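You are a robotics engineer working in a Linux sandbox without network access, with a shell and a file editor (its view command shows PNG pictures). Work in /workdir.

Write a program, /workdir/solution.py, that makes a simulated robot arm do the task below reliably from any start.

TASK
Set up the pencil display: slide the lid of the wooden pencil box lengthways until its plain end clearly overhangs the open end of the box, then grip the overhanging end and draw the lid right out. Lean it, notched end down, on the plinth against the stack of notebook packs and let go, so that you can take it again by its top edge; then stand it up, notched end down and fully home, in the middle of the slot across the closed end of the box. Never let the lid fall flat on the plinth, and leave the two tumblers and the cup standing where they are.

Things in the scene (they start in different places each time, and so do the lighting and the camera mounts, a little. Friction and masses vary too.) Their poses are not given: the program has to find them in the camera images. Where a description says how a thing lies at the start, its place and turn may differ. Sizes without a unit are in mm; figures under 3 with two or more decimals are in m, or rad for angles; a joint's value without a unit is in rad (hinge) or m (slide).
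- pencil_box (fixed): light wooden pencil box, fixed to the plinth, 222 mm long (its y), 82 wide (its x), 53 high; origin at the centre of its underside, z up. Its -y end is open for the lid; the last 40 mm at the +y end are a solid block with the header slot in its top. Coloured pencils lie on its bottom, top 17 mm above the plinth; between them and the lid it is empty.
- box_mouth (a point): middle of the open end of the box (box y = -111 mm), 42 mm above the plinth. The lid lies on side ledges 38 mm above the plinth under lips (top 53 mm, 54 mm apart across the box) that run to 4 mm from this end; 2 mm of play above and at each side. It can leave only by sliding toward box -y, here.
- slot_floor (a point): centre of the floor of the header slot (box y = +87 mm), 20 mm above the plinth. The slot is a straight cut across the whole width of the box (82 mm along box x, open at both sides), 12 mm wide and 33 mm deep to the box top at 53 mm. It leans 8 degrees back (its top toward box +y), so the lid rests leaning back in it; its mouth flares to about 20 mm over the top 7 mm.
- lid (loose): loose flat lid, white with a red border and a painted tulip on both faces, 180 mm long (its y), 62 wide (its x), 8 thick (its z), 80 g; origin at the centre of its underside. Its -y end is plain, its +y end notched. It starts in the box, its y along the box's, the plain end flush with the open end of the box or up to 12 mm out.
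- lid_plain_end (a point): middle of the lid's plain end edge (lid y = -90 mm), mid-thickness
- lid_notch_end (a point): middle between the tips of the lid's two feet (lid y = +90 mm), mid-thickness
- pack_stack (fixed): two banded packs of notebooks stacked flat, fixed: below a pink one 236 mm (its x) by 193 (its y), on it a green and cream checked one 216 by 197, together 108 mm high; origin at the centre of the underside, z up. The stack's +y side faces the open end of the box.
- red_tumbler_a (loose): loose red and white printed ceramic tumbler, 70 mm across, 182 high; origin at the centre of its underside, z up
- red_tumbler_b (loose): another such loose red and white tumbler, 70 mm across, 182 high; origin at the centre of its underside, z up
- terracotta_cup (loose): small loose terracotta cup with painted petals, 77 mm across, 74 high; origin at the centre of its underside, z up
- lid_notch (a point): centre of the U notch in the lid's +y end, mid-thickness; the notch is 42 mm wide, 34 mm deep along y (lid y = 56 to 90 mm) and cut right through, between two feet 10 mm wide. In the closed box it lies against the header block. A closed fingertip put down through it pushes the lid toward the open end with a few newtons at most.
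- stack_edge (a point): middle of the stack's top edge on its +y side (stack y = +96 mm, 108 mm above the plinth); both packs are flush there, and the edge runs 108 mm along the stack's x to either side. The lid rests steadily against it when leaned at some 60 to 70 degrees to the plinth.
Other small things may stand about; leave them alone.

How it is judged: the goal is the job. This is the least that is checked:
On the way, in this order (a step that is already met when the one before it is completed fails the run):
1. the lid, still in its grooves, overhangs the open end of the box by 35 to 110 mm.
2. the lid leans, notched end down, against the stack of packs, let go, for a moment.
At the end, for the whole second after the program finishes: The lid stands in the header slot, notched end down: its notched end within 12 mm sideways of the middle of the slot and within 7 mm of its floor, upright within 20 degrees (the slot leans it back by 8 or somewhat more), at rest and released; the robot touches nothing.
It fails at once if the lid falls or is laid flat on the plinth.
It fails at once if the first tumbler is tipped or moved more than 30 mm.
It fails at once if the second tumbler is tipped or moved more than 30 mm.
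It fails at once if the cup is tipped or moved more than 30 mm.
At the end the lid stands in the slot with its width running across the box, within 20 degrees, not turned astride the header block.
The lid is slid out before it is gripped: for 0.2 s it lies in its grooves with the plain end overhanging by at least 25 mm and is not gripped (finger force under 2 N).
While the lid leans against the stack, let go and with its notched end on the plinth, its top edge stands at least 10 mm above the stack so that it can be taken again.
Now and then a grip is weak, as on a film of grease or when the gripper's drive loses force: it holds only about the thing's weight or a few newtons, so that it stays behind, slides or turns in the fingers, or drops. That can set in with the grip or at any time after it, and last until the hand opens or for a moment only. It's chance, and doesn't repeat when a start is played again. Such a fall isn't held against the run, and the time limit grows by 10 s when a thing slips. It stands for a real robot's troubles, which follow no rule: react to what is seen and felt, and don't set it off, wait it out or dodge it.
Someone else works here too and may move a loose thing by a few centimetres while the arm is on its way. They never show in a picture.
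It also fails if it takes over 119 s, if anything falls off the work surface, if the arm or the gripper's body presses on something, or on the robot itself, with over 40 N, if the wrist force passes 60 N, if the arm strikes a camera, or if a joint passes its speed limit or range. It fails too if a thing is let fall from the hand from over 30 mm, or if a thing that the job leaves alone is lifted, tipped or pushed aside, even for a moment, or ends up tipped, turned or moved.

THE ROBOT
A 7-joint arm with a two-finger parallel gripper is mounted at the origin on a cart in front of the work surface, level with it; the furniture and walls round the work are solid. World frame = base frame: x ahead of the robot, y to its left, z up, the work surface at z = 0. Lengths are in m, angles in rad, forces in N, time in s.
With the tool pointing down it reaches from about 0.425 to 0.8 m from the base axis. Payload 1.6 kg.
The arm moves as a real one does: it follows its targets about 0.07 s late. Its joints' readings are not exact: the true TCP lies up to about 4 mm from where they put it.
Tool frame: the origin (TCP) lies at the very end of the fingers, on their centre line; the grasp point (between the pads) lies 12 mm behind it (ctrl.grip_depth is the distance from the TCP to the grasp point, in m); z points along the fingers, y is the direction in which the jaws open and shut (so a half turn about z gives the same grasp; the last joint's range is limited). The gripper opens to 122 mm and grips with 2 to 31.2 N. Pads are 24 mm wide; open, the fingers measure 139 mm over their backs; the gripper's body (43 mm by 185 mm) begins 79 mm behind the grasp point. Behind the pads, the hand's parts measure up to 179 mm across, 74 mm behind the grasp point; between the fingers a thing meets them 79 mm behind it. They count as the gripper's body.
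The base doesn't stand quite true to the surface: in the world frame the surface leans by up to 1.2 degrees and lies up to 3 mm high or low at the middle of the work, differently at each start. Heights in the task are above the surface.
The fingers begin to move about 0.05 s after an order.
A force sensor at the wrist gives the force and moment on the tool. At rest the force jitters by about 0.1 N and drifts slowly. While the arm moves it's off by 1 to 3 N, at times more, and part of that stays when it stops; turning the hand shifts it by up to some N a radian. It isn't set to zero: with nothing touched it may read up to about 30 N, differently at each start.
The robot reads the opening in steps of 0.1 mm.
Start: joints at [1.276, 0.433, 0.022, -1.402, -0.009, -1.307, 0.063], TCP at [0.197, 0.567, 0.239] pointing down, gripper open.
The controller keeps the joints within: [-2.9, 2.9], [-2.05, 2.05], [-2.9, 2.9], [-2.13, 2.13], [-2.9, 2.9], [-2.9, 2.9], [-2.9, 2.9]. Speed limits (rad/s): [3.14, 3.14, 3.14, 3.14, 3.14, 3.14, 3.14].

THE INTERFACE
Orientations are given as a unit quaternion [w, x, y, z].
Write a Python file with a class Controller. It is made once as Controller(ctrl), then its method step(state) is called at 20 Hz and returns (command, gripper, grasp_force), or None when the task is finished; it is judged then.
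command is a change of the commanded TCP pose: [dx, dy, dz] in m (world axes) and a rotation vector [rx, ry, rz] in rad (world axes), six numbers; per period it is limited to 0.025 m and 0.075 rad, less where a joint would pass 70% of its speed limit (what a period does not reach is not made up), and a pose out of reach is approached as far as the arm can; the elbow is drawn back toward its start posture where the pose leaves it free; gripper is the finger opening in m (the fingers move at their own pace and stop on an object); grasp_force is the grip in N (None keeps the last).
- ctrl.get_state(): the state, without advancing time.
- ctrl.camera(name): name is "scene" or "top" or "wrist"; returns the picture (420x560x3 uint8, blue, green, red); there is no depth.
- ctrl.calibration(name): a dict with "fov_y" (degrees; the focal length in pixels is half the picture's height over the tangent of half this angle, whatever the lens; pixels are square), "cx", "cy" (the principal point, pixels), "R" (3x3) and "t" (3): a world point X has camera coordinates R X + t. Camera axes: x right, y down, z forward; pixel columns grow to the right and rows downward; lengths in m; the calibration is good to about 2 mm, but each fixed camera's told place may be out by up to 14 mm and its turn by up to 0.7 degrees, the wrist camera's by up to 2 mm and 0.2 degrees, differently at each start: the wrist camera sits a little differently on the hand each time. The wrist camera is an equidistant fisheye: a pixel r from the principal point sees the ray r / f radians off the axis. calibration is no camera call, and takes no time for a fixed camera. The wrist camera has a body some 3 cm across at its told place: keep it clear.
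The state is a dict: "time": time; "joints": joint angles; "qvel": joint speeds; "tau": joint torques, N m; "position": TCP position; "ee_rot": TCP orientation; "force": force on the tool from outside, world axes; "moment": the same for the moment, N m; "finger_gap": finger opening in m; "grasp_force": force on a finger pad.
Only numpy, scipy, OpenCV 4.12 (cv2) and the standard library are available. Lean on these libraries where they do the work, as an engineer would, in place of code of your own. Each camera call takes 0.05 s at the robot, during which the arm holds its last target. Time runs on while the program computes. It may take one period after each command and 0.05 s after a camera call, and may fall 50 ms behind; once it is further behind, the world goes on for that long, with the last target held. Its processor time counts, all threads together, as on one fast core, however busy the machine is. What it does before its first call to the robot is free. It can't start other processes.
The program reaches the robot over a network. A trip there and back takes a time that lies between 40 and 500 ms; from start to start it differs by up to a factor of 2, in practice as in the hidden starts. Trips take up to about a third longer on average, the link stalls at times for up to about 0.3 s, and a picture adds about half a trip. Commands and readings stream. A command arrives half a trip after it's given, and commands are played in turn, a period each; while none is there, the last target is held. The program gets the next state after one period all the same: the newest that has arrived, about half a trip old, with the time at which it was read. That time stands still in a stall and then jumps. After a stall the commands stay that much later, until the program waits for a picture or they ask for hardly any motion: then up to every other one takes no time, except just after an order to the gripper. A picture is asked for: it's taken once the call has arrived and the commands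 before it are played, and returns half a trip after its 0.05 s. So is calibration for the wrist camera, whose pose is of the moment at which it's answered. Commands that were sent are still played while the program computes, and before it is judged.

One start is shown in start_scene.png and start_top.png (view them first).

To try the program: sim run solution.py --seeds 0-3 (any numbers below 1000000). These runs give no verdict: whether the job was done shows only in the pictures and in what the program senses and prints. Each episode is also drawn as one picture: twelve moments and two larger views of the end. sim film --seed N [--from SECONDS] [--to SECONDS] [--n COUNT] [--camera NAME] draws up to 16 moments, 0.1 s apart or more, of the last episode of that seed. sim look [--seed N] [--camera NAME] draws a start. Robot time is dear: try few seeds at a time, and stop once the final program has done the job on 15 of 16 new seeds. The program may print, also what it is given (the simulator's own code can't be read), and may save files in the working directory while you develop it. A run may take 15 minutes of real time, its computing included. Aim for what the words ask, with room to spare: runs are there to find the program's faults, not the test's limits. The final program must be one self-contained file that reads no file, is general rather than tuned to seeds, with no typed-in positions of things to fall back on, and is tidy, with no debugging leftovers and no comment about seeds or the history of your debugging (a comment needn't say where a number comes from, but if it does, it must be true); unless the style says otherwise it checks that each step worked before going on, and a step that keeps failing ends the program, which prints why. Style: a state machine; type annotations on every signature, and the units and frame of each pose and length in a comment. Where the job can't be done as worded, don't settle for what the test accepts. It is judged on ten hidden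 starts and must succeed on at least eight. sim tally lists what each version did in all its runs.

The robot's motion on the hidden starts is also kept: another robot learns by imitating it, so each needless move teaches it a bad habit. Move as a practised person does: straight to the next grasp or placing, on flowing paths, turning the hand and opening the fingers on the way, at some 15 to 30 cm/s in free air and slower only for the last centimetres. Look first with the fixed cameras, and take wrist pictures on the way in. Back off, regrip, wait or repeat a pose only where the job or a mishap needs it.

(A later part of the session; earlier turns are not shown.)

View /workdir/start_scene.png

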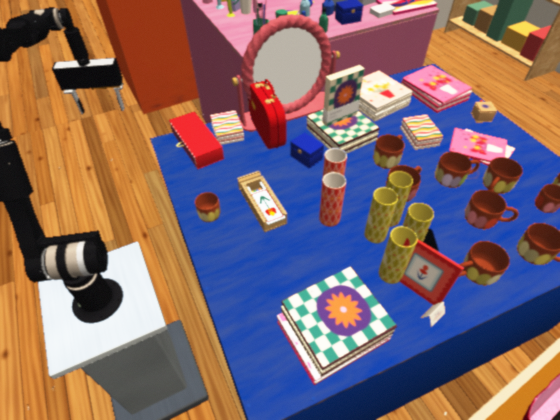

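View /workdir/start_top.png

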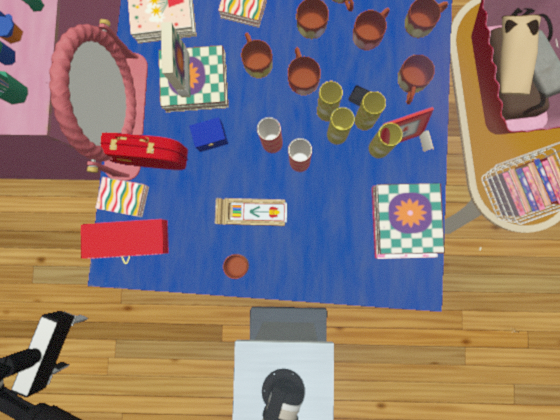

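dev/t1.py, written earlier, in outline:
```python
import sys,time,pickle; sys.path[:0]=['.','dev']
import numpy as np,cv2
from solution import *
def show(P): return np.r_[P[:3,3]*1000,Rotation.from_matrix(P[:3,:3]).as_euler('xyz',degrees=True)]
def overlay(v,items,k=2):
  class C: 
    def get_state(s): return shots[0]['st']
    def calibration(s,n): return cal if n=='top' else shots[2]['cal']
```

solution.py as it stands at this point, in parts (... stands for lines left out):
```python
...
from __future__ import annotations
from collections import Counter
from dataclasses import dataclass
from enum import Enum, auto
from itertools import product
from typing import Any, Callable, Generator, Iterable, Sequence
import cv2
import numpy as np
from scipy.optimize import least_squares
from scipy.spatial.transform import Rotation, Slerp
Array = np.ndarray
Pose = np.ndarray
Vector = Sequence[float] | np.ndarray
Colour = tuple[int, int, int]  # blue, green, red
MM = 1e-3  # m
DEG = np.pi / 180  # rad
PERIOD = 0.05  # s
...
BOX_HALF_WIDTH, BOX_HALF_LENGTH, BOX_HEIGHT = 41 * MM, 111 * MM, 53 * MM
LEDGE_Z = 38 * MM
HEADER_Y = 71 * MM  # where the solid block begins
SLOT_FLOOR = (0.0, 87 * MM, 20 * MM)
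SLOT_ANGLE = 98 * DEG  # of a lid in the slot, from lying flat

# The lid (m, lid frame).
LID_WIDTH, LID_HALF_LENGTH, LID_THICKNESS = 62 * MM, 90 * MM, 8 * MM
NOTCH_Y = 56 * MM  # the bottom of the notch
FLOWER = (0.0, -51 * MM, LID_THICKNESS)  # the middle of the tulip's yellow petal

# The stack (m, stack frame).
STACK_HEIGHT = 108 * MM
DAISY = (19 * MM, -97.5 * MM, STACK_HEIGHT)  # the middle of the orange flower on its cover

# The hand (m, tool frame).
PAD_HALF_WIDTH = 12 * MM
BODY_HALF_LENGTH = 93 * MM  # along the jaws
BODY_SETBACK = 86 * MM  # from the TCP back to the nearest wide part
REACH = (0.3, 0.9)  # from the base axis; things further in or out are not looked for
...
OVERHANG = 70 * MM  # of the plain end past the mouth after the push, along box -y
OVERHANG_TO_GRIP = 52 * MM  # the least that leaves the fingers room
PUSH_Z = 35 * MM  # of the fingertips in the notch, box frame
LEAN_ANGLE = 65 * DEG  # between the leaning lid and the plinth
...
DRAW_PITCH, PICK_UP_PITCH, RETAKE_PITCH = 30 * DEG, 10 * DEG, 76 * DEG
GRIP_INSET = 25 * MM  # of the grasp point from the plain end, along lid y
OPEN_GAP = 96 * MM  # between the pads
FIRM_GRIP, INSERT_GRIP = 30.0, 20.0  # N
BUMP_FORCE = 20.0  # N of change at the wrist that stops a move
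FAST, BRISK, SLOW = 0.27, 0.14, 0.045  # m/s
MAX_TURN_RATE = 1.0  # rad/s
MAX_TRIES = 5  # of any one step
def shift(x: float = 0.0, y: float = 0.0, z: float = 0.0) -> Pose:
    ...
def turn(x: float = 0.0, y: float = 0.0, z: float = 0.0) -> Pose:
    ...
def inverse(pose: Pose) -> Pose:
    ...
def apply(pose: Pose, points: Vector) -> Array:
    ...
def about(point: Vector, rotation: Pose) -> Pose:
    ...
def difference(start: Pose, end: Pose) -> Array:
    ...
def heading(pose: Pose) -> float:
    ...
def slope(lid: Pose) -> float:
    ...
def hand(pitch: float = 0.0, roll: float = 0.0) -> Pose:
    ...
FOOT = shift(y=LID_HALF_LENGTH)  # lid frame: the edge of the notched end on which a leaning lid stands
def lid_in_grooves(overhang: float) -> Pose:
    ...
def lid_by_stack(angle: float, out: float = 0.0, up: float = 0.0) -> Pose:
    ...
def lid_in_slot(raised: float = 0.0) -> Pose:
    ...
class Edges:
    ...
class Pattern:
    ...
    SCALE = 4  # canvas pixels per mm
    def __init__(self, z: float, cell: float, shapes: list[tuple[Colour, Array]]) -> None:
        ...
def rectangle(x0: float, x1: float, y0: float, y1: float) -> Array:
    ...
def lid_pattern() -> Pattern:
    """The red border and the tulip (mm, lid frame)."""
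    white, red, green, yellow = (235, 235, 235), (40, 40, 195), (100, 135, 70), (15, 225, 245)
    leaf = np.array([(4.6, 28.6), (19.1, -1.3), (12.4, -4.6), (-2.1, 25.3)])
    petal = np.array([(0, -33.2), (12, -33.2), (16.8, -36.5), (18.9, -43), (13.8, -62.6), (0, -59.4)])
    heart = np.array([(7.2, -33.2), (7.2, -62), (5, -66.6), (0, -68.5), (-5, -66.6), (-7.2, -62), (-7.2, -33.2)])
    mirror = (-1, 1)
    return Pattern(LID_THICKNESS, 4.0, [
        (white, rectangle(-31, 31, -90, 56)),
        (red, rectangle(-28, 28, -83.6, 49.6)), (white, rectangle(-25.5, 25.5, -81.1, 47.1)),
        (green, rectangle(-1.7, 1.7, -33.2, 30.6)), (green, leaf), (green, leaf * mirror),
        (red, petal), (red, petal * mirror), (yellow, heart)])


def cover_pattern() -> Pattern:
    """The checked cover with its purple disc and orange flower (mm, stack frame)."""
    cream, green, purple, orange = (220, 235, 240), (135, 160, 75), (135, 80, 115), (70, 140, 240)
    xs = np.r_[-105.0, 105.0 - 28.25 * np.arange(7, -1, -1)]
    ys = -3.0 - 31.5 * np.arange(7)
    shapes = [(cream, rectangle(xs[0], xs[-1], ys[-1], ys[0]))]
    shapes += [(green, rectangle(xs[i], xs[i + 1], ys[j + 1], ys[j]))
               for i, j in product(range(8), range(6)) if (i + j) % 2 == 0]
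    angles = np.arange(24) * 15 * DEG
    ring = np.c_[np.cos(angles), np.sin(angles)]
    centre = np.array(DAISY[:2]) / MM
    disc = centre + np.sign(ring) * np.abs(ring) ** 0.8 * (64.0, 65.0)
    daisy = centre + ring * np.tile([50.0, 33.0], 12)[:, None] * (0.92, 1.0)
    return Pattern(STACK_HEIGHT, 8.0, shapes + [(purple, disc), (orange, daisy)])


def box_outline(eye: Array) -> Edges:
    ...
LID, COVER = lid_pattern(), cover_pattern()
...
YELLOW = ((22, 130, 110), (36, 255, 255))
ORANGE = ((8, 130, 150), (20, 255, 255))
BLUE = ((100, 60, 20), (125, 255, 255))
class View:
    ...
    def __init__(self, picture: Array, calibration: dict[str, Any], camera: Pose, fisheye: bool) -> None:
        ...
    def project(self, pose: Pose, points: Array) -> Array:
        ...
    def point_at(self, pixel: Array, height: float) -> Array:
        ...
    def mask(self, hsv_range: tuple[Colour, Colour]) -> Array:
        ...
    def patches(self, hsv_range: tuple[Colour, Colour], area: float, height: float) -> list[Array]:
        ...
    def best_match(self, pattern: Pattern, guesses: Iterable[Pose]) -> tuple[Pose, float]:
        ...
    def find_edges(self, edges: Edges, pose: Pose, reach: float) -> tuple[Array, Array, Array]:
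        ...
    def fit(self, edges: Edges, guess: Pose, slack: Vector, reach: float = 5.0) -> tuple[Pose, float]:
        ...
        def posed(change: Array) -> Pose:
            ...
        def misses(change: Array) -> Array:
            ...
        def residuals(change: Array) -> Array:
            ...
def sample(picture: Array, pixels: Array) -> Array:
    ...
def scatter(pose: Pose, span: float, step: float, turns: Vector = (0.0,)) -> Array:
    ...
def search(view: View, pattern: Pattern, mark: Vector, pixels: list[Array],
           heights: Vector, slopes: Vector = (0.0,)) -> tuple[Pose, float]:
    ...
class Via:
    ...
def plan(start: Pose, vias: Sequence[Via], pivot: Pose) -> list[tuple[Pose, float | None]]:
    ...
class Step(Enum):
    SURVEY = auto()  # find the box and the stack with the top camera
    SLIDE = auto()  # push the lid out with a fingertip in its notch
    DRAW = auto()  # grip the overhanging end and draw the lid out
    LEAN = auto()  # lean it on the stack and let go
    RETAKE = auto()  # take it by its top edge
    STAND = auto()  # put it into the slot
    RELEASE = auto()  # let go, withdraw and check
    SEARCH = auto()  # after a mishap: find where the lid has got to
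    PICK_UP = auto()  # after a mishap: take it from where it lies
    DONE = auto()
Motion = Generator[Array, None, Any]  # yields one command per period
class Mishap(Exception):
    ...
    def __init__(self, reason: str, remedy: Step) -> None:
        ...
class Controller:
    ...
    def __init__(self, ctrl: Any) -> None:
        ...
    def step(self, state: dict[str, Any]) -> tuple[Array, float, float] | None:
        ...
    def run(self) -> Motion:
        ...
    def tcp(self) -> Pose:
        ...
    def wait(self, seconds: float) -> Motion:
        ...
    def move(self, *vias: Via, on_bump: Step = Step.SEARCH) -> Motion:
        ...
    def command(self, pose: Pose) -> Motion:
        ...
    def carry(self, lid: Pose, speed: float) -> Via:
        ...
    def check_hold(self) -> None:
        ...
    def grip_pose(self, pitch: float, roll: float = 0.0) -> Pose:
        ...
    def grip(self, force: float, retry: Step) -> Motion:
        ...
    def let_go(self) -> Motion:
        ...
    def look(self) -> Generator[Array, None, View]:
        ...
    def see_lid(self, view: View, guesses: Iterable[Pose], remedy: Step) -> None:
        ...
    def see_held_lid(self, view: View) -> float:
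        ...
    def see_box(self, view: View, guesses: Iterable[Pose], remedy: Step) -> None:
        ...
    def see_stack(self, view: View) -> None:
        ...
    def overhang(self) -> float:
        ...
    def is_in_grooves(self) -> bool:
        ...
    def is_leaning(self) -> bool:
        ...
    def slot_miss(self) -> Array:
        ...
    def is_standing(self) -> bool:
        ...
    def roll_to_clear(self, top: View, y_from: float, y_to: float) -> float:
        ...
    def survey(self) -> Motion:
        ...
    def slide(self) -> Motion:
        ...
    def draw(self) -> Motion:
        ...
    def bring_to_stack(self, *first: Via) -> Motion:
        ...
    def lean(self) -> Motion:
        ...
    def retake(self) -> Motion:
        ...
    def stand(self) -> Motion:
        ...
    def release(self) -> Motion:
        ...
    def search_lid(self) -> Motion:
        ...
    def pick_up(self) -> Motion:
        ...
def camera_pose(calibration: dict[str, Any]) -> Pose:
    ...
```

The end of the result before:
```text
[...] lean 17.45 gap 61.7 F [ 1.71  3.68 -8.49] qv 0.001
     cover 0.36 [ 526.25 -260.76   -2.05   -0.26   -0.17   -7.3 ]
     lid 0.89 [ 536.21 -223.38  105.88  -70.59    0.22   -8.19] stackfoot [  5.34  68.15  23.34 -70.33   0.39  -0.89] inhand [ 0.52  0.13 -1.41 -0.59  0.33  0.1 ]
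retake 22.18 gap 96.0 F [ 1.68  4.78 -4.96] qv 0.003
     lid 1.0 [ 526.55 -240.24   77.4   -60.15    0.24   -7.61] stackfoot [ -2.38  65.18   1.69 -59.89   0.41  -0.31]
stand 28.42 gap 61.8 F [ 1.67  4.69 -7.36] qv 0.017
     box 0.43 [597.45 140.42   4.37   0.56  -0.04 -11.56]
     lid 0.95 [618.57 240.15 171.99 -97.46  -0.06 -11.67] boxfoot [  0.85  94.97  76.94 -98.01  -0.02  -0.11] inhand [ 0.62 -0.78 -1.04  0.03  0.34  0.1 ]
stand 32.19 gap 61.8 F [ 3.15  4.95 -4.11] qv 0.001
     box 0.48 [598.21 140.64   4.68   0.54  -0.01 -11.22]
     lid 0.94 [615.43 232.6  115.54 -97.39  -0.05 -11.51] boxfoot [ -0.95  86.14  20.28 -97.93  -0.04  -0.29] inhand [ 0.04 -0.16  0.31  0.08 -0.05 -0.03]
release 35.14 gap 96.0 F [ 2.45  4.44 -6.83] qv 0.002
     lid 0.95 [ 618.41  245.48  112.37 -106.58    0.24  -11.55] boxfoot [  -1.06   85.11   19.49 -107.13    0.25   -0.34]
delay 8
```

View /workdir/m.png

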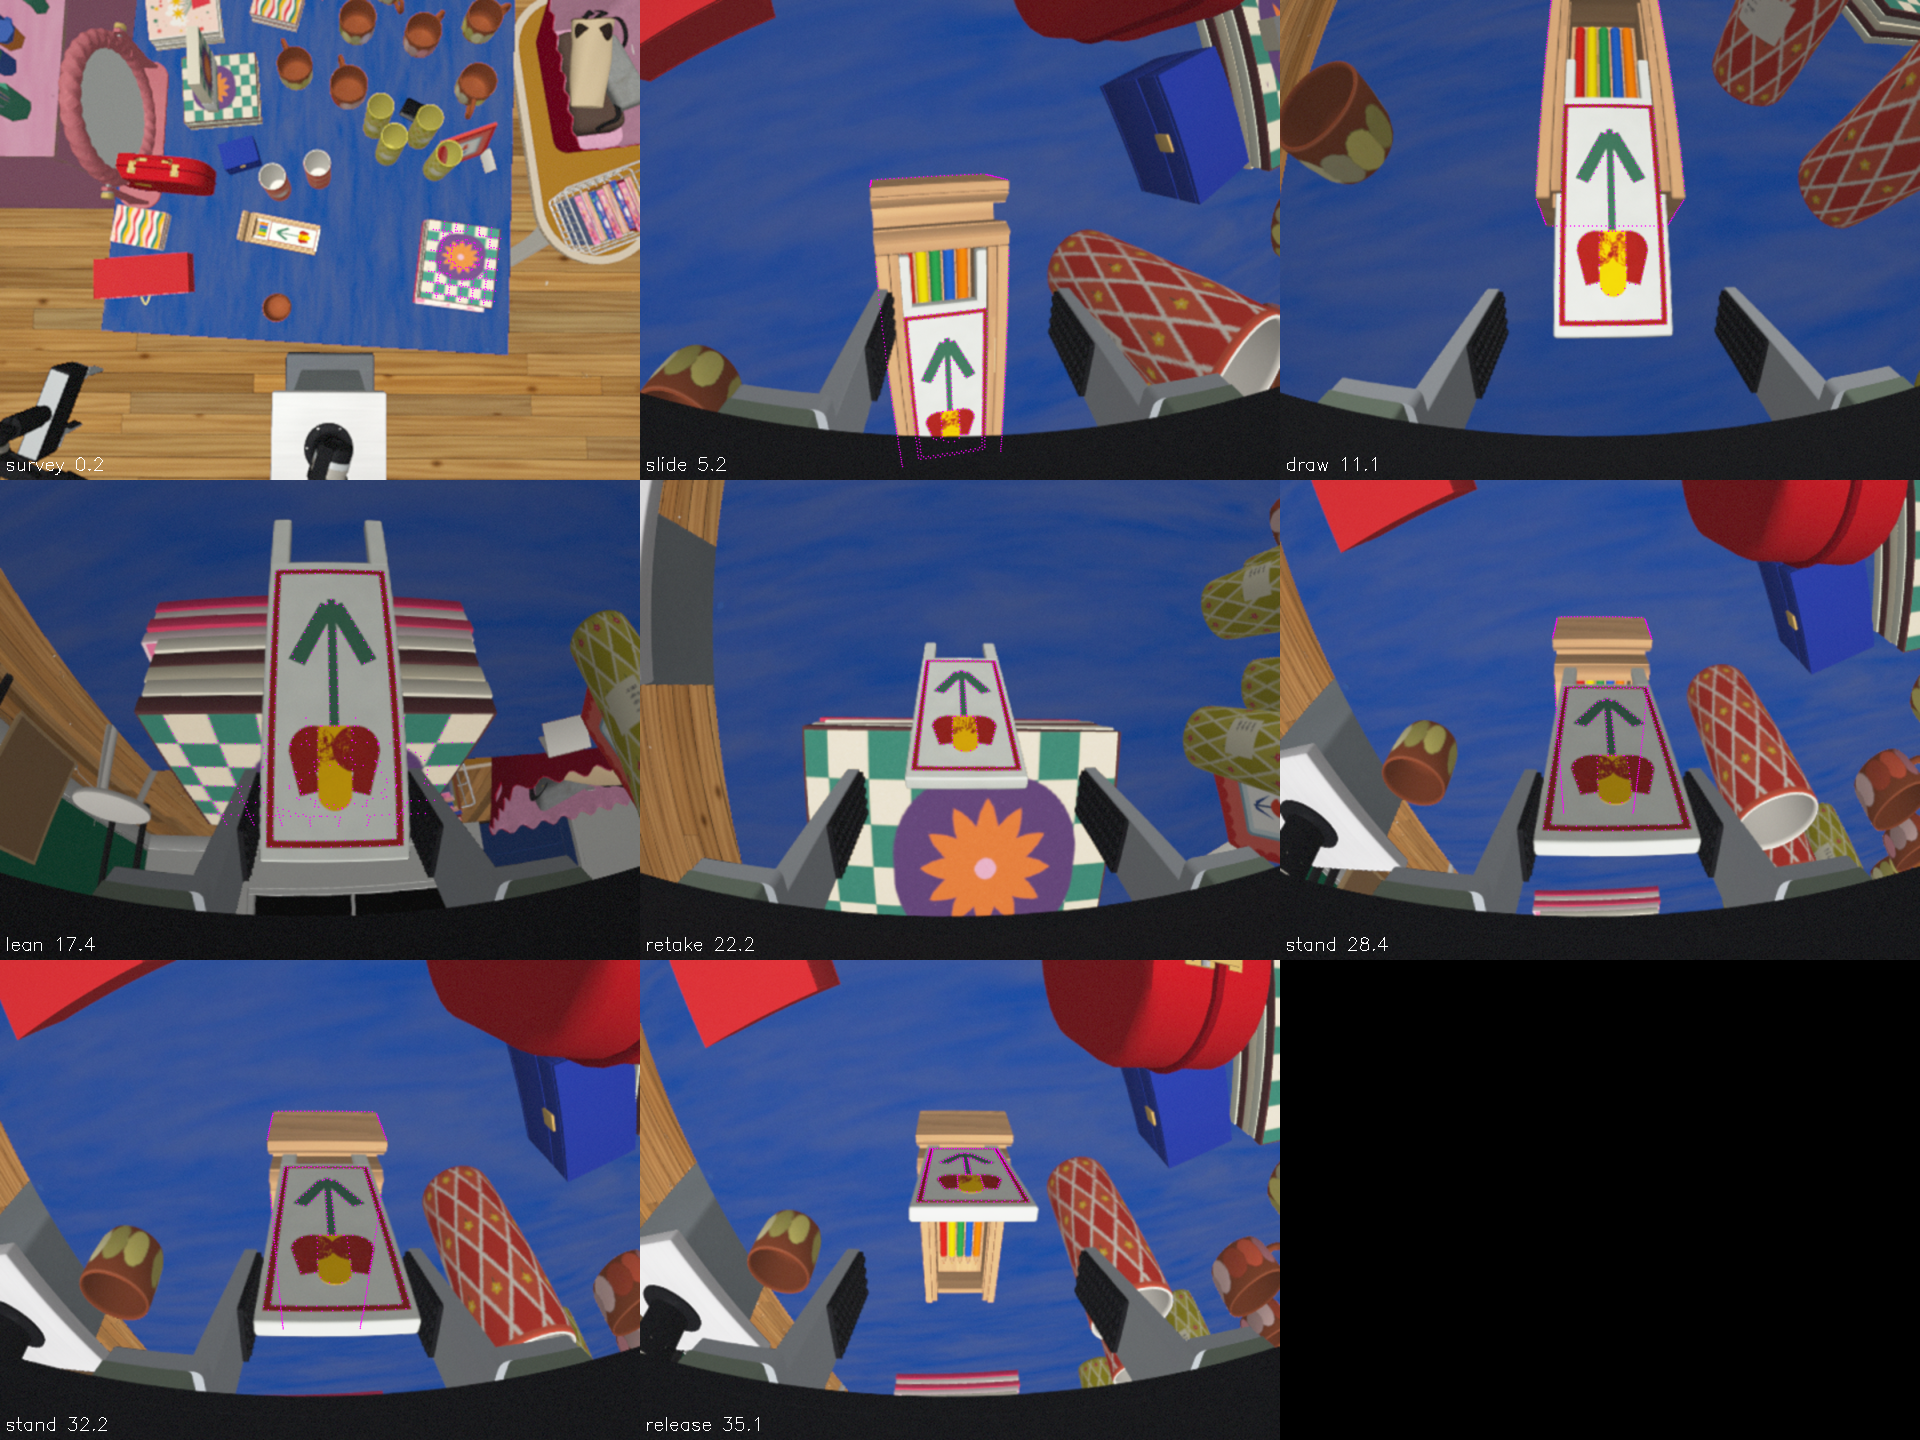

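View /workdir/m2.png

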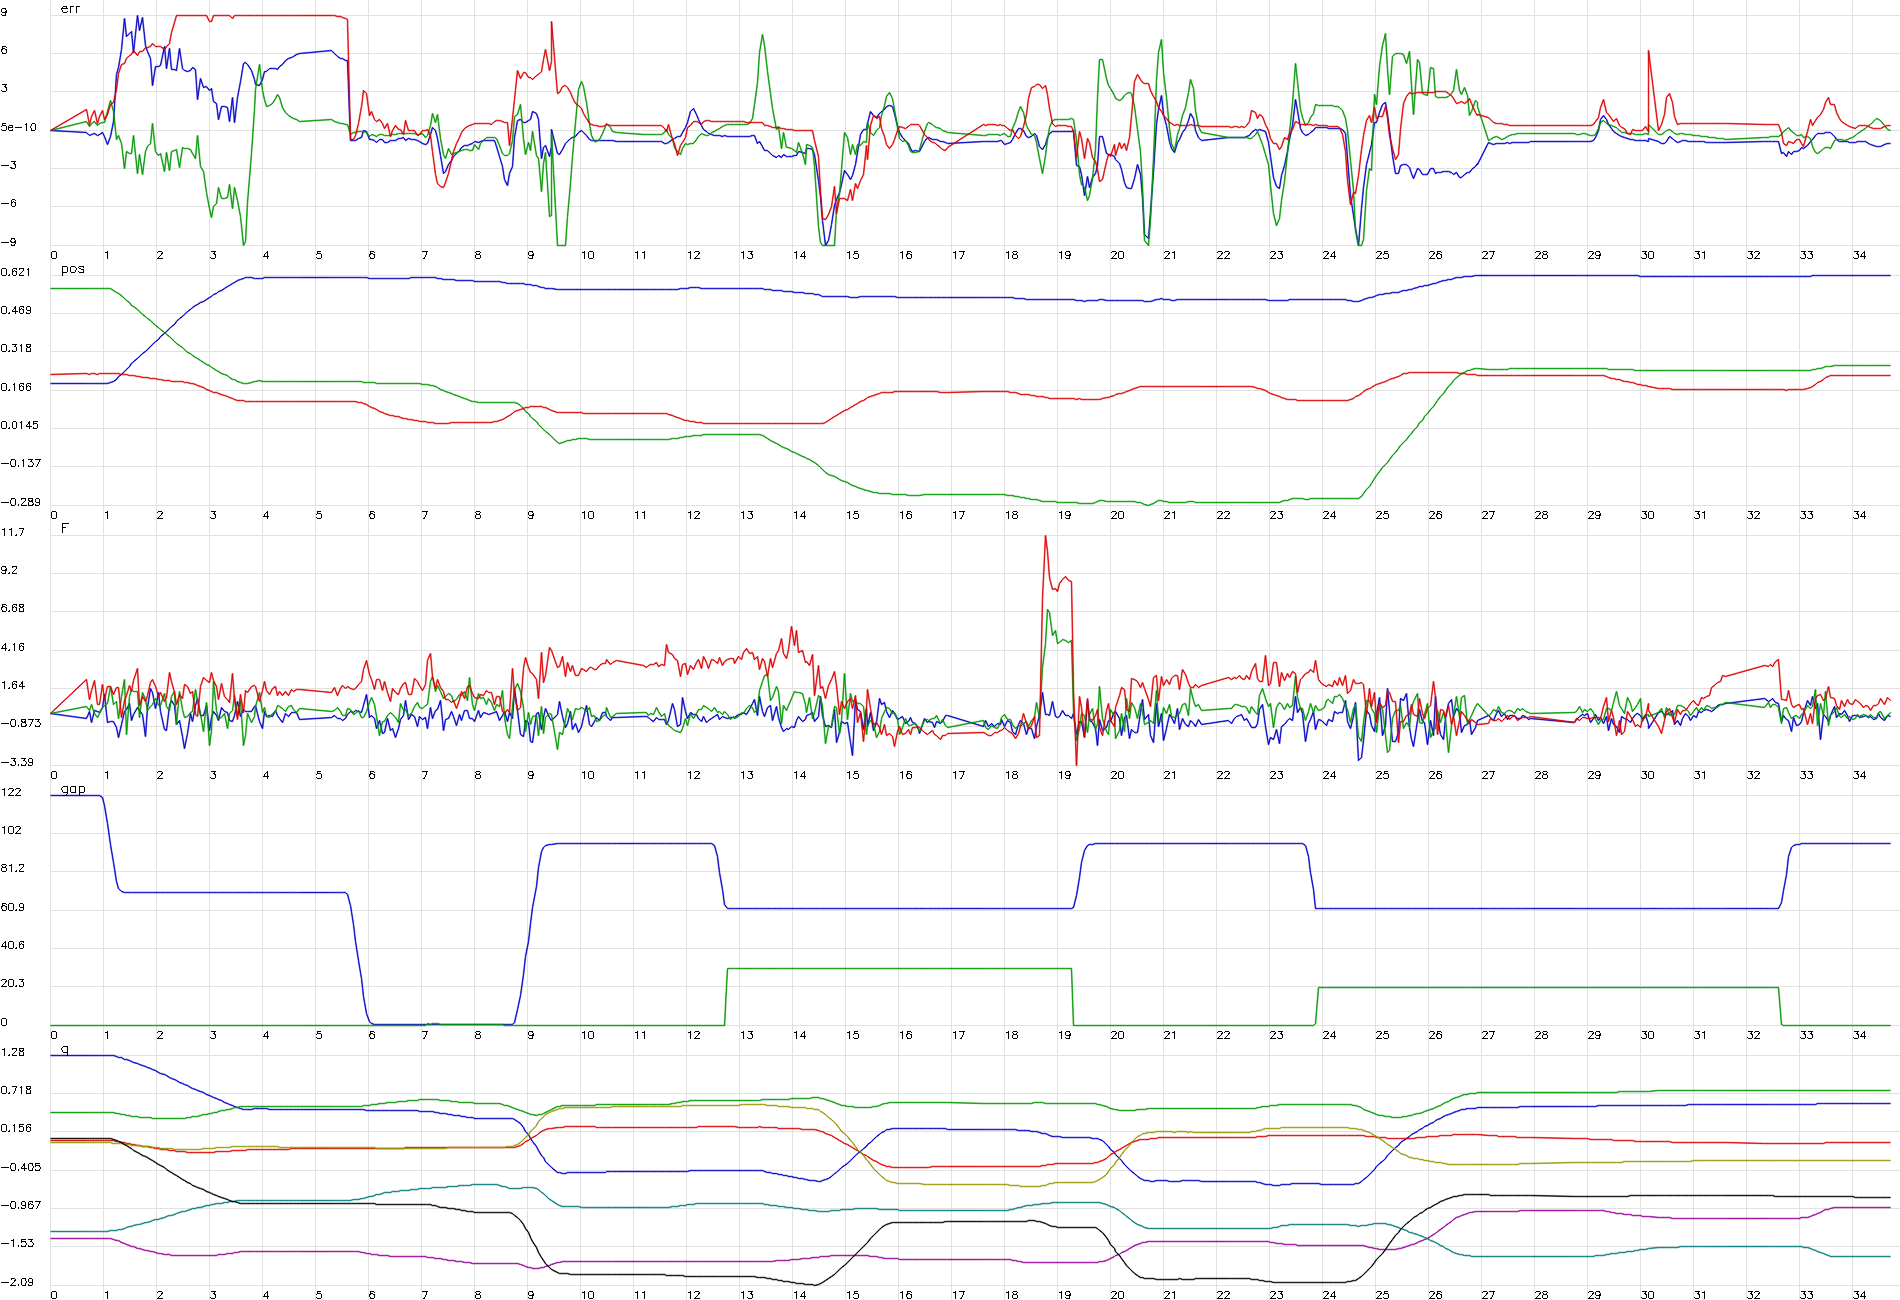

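```bash
cd /workdir; cat > dev/t2.py <<'EOF'
import sys; sys.path[:0]=['.','dev']
from t1 import *
log,rec=pickle.load(open('data/run_92185688.pkl','rb'))
_,shots=pickle.load(open('data/probe1.pkl','rb'))
V=[View(r['im'],r['cal'],r['camera'],r['fisheye']) for r in rec]
W=[View(s['im'],s['cal'],camera_pose(s['cal']),True) for s in shots if s['name']=='wrist']
def rect(v,P,xr,yr,z,k,e=None):
    X,Y=np.meshgrid(np.arange(xr[0],xr[1],1/k),np.arange(yr[1],yr[0],-1/k))
    im=cv2.remap(v.picture,v.project(P,np.stack([X,Y,X*0+z],-1)/1000).astype(np.float32),None,cv2.INTER_CUBIC)
    for p in e: cv2.circle(im,(int(round((p[0]-xr[0])*k)),int(round((yr[1]-p[1])*k))),1,(255,0,255),-1)
    return im
out=np.vstack([np.linspace(a,b,12) for a,b in [((-31,-90),(31,-90)),((-31,-90),(-31,90)),((31,-90),(31,90)),((-31,90),(31,90)),((-21,56),(21,56))]])
cv2.imwrite('m.png',np.hstack([rect(V[i],[f for f in rec[i]['fits'] if f[0]=='lid'][0][2],(-38,38),(-96,96),8,6,np.vstack([LID.edges.points[:,:2]*1000,out])) for i in (1,2,3)]))
S0=rec[3]['fits'][0][2]
import solution
def cover(px,py):
    cream, green, purple = (220, 235, 240), (135, 160, 75),(135, 80, 115)
    xs=np.r_[-103,103-px*np.arange(7,-1,-1)];ys=-3-py*np.arange(7)
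    sh=[(cream, rectangle(xs[0], xs[-1], ys[-1], ys[0]))]+[(green, rectangle(xs[i], xs[i + 1], ys[j + 1], ys[j])) for i, j in product(range(8), range(6)) if (i + j) % 2 == 0]
    return Pattern(.108,4.,sh)
ims=[]
for px,py in [(27.6,31.5),(27.6,31.2),(27.6,31.0),(27.6,30.7)]:
  C=cover(px,py);print(px,py)
  for v in (V[3],V[4],W[4],W[5]):
    S,s=v.fit(C.edges,S0,(8*MM,)*3+(.7*DEG,.7*DEG,2*DEG));S,s=v.fit(C.edges,S,(8*MM,)*3+(2*DEG,2*DEG,2*DEG))
    px_,n,f=v.find_edges(C.edges,S,1.5);m=((v.project(S,C.edges.points)-px_)*n).sum(1)[f]
    print('  ',round(s,2),round(np.median(np.abs(m)),3),show(S),show(S@shift(z=.108))[:3],np.linalg.norm(v.camera[:3,3]-apply(S,DAISY)).round(3))
    if py==31.2 and v in(V[4],W[5]): ims.append(rect(v,S,(-115,115),(-205,15),108,4,np.vstack([C.edges.points[:,:2],COVER.edges.points[-100:,:2]])*1000))
cv2.imwrite('m2.png',np.hstack(ims))
L=rec[4]['fits'][0][2];print('foot',show(L@FOOT),'contact',apply(L,(0,.09-.108/np.sin(slope(L)),0))*1000)
EOF
python3 dev/t2.py
```

View /workdir/m.png

View /workdir/m2.png

```text
27.6 31.5
   0.3 0.167 [ 526.29 -255.45    0.88    0.33    0.05   -7.7 ] [ 526.29 -256.07  108.88] 0.285
   0.28 0.204 [ 525.94 -257.13   -1.34   -0.08    0.03   -7.71] [ 526.01 -256.98  106.66] 0.262
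   0.52 0.192 [ 526.22 -256.12    0.42    0.29    0.14   -7.83] [ 526.41 -256.7   108.42] 0.353
   0.59 0.201 [ 528.37 -253.37   -0.6     0.3     0.02   -7.86] [ 528.32 -253.94  107.39] 0.411
27.6 31.2
   0.31 0.178 [ 526.19 -256.14    0.76    0.13   -0.     -7.6 ] [ 526.15 -256.39  108.76] 0.286
   0.28 0.254 [ 526.03 -258.9    -1.62   -0.84   -0.2    -7.56] [ 525.87 -257.28  106.37] 0.261
   0.52 0.213 [ 526.08 -257.09    0.19    0.03    0.17   -7.87] [ 526.39 -257.19  108.19] 0.354
   0.59 0.216 [ 527.94 -254.63   -0.91   -0.17    0.22   -8.01] [ 528.39 -254.37  107.09] 0.411
27.6 31.0
   0.3 0.191 [ 526.13 -256.62    0.68    0.     -0.02   -7.55] [ 526.09 -256.62  108.68] 0.286
   0.28 0.342 [ 526.1  -260.13   -1.81   -1.35   -0.37   -7.46] [ 525.75 -257.51  106.16] 0.261
   0.52 0.234 [ 525.98 -257.71    0.05   -0.15    0.19   -7.9 ] [ 526.38 -257.48  108.05] 0.354
   0.59 0.23 [ 527.66 -255.48   -1.08   -0.52    0.34   -8.1 ] [ 528.42 -254.61  106.91] 0.41
27.6 30.7
   0.31 0.193 [ 526.02 -257.34    0.56   -0.19   -0.05   -7.47] [ 525.98 -256.97  108.56] 0.286
   0.27 0.412 [ 526.33 -261.79   -1.87   -2.     -0.69   -7.22] [ 525.52 -257.89  106.05] 0.26
   0.51 0.25 [ 525.83 -258.63   -0.15   -0.44    0.22   -7.95] [ 526.37 -257.86  107.85] 0.354
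   0.58 0.268 [ 527.18 -256.55   -1.13   -0.98    0.53   -8.24] [ 528.43 -254.85  106.85] 0.41
foot [ 532.17 -195.79   -0.66  -60.15    0.24   -7.61] contact [ 524.4  -257.29  107.34]
```

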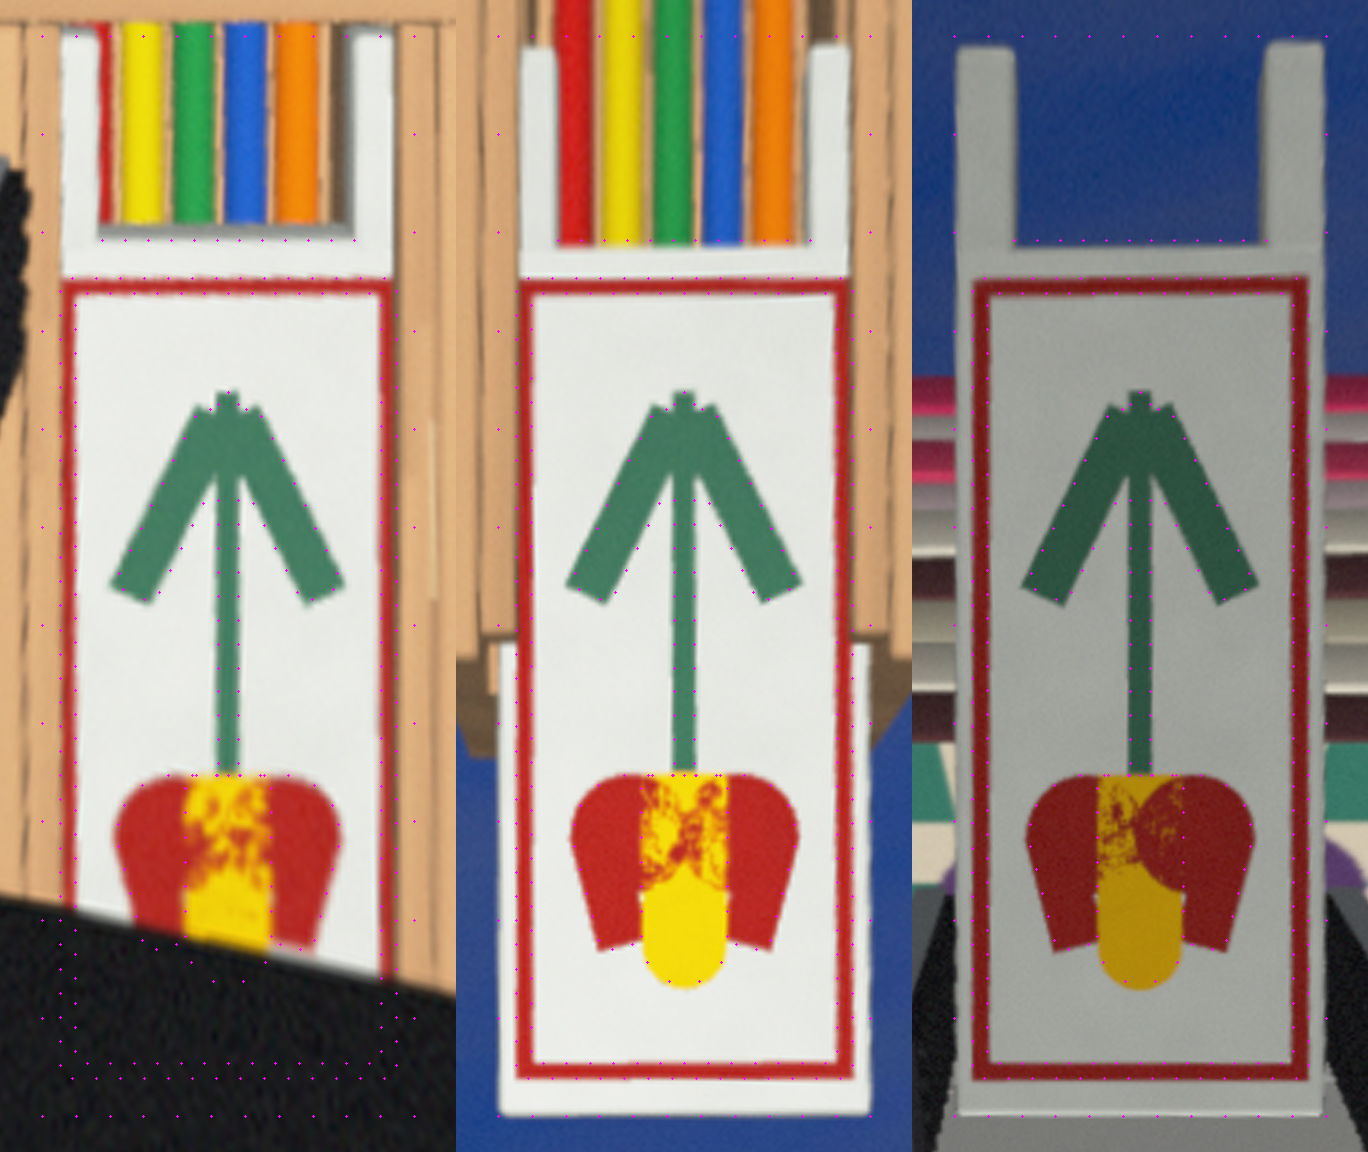

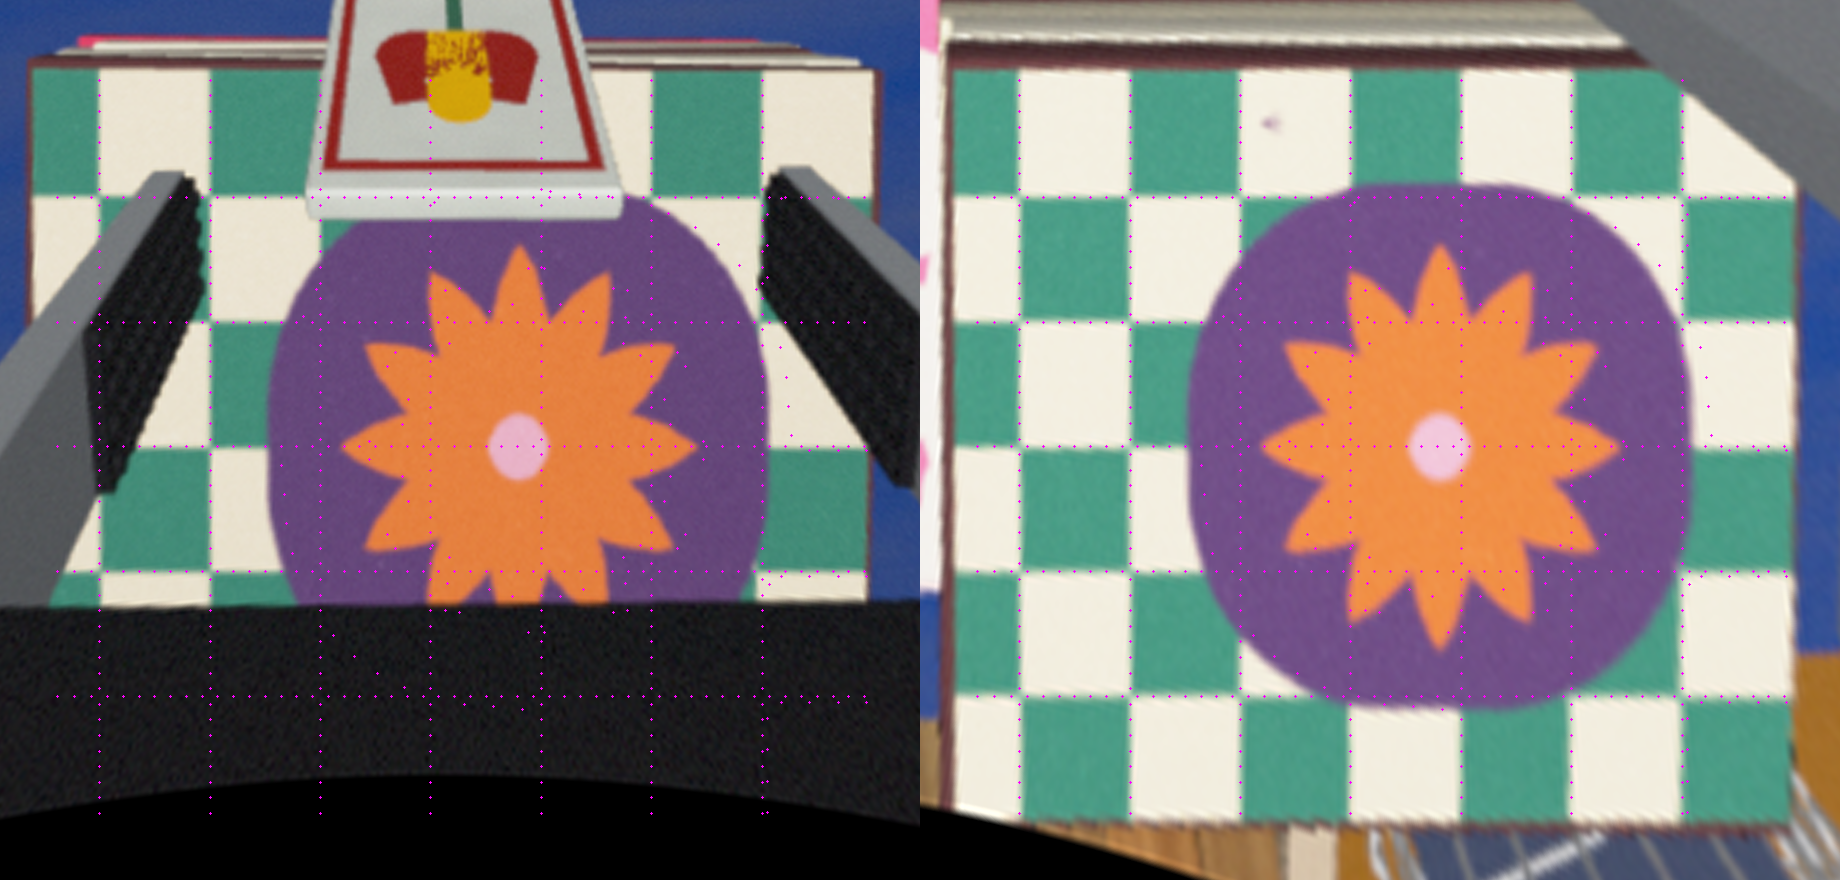

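```bash
cd /workdir; cat > dev/ed1.py <<'EOF'
s=open('solution.py').read()
def rep(a,b):
    global s
    assert s.count(a)==1,(s.count(a),a); s=s.replace(a,b)
rep("[(4.6, 28.6), (19.1, -1.3), (12.4, -4.6), (-2.1, 25.3)]","[(4.9, 29.0), (19.9, -0.9), (13.0, -4.2), (-2.0, 25.7)]")
rep("[(0, -33.2), (12, -33.2), (16.8, -36.5), (18.9, -43), (13.8, -62.6), (0, -59.4)]","[(0, -33), (11.5, -33), (16.9, -36.2), (19.2, -43.5), (14.5, -62.5), (0, -59.2)]")
rep("[(7.2, -33.2), (7.2, -62), (5, -66.6), (0, -68.5), (-5, -66.6), (-7.2, -62), (-7.2, -33.2)]","[(7.1, -33), (7.1, -62), (5, -66.8), (0, -68.8), (-5, -66.8), (-7.1, -62), (-7.1, -33)]")
rep("rectangle(-28, 28, -83.6, 49.6)), (white, rectangle(-25.5, 25.5, -81.1, 47.1))","rectangle(-28.2, 28.2, -83.9, 50.5)), (white, rectangle(-25.7, 25.7, -81.3, 48))")
rep("rectangle(-1.7, 1.7, -33.2, 30.6)","rectangle(-1.9, 1.9, -33, 31.4)")
rep("FLOWER = (0.0, -51 * MM","FLOWER = (0.0, -53 * MM")
rep("DAISY = (19 * MM","DAISY = (14.8 * MM")
rep("np.r_[-105.0, 105.0 - 28.25 * np.arange(7, -1, -1)]","np.r_[-106.5, 103.0 - 27.6 * np.arange(7, -1, -1)]")
rep("np.abs(ring) ** 0.8 * (64.0, 65.0)","np.abs(ring) ** 0.86 * (62.8, 66.4)")
rep("np.tile([50.0, 33.0], 12)[:, None] * (0.92, 1.0)","np.tile([52.5, 33.0], 12)[:, None] * (0.876, 1.0)")
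open('solution.py','w').write(s)
EOF
python3 dev/ed1.py; cat > dev/t3.py <<'EOF'
import sys; sys.path[:0]=['.','dev']
from t1 import *
log,rec=pickle.load(open('data/run_92185688.pkl','rb'))
for r in rec[1:]:
    v=View(r['im'],r['cal'],r['camera'],r['fisheye']);print(r['step'])
    for n,g,P,s in r['fits']:
        if n=='box': B=P
        if n=='lid':
            L,s=v.fit(LID.edges,P,(8*MM,)*3+(5*DEG,2*DEG,3*DEG));print('  lid',round(s,2),show(inverse(B)@L@shift(0,.09,.004)))
            if r['step'] in('lean','retake'):
                S,s=v.fit(COVER.edges,rec[3]['fits'][0][2]@shift(y=.004),(8*MM,)*3+(.7*DEG,.7*DEG,2*DEG));F=inverse(S)@L@FOOT
                print('  cover',round(s,2),show(S),'foot',show(F),'edge y',(F[1,3]-(.108-F[2,3])/np.tan(slope(F)))*1000)
EOF
python3 dev/t3.py
```

```text
slide
Traceback (most recent call last):
  File "/workdir/dev/t3.py", line 9, in <module>
    L,s=v.fit(LID.edges,P,(8*MM,)*3+(5*DEG,2*DEG,3*DEG));print('  lid',round(s,2),show(inverse(B)@L@shift(0,.09,.004)))
                                                                                               ^
NameError: name 'B' is not defined
```

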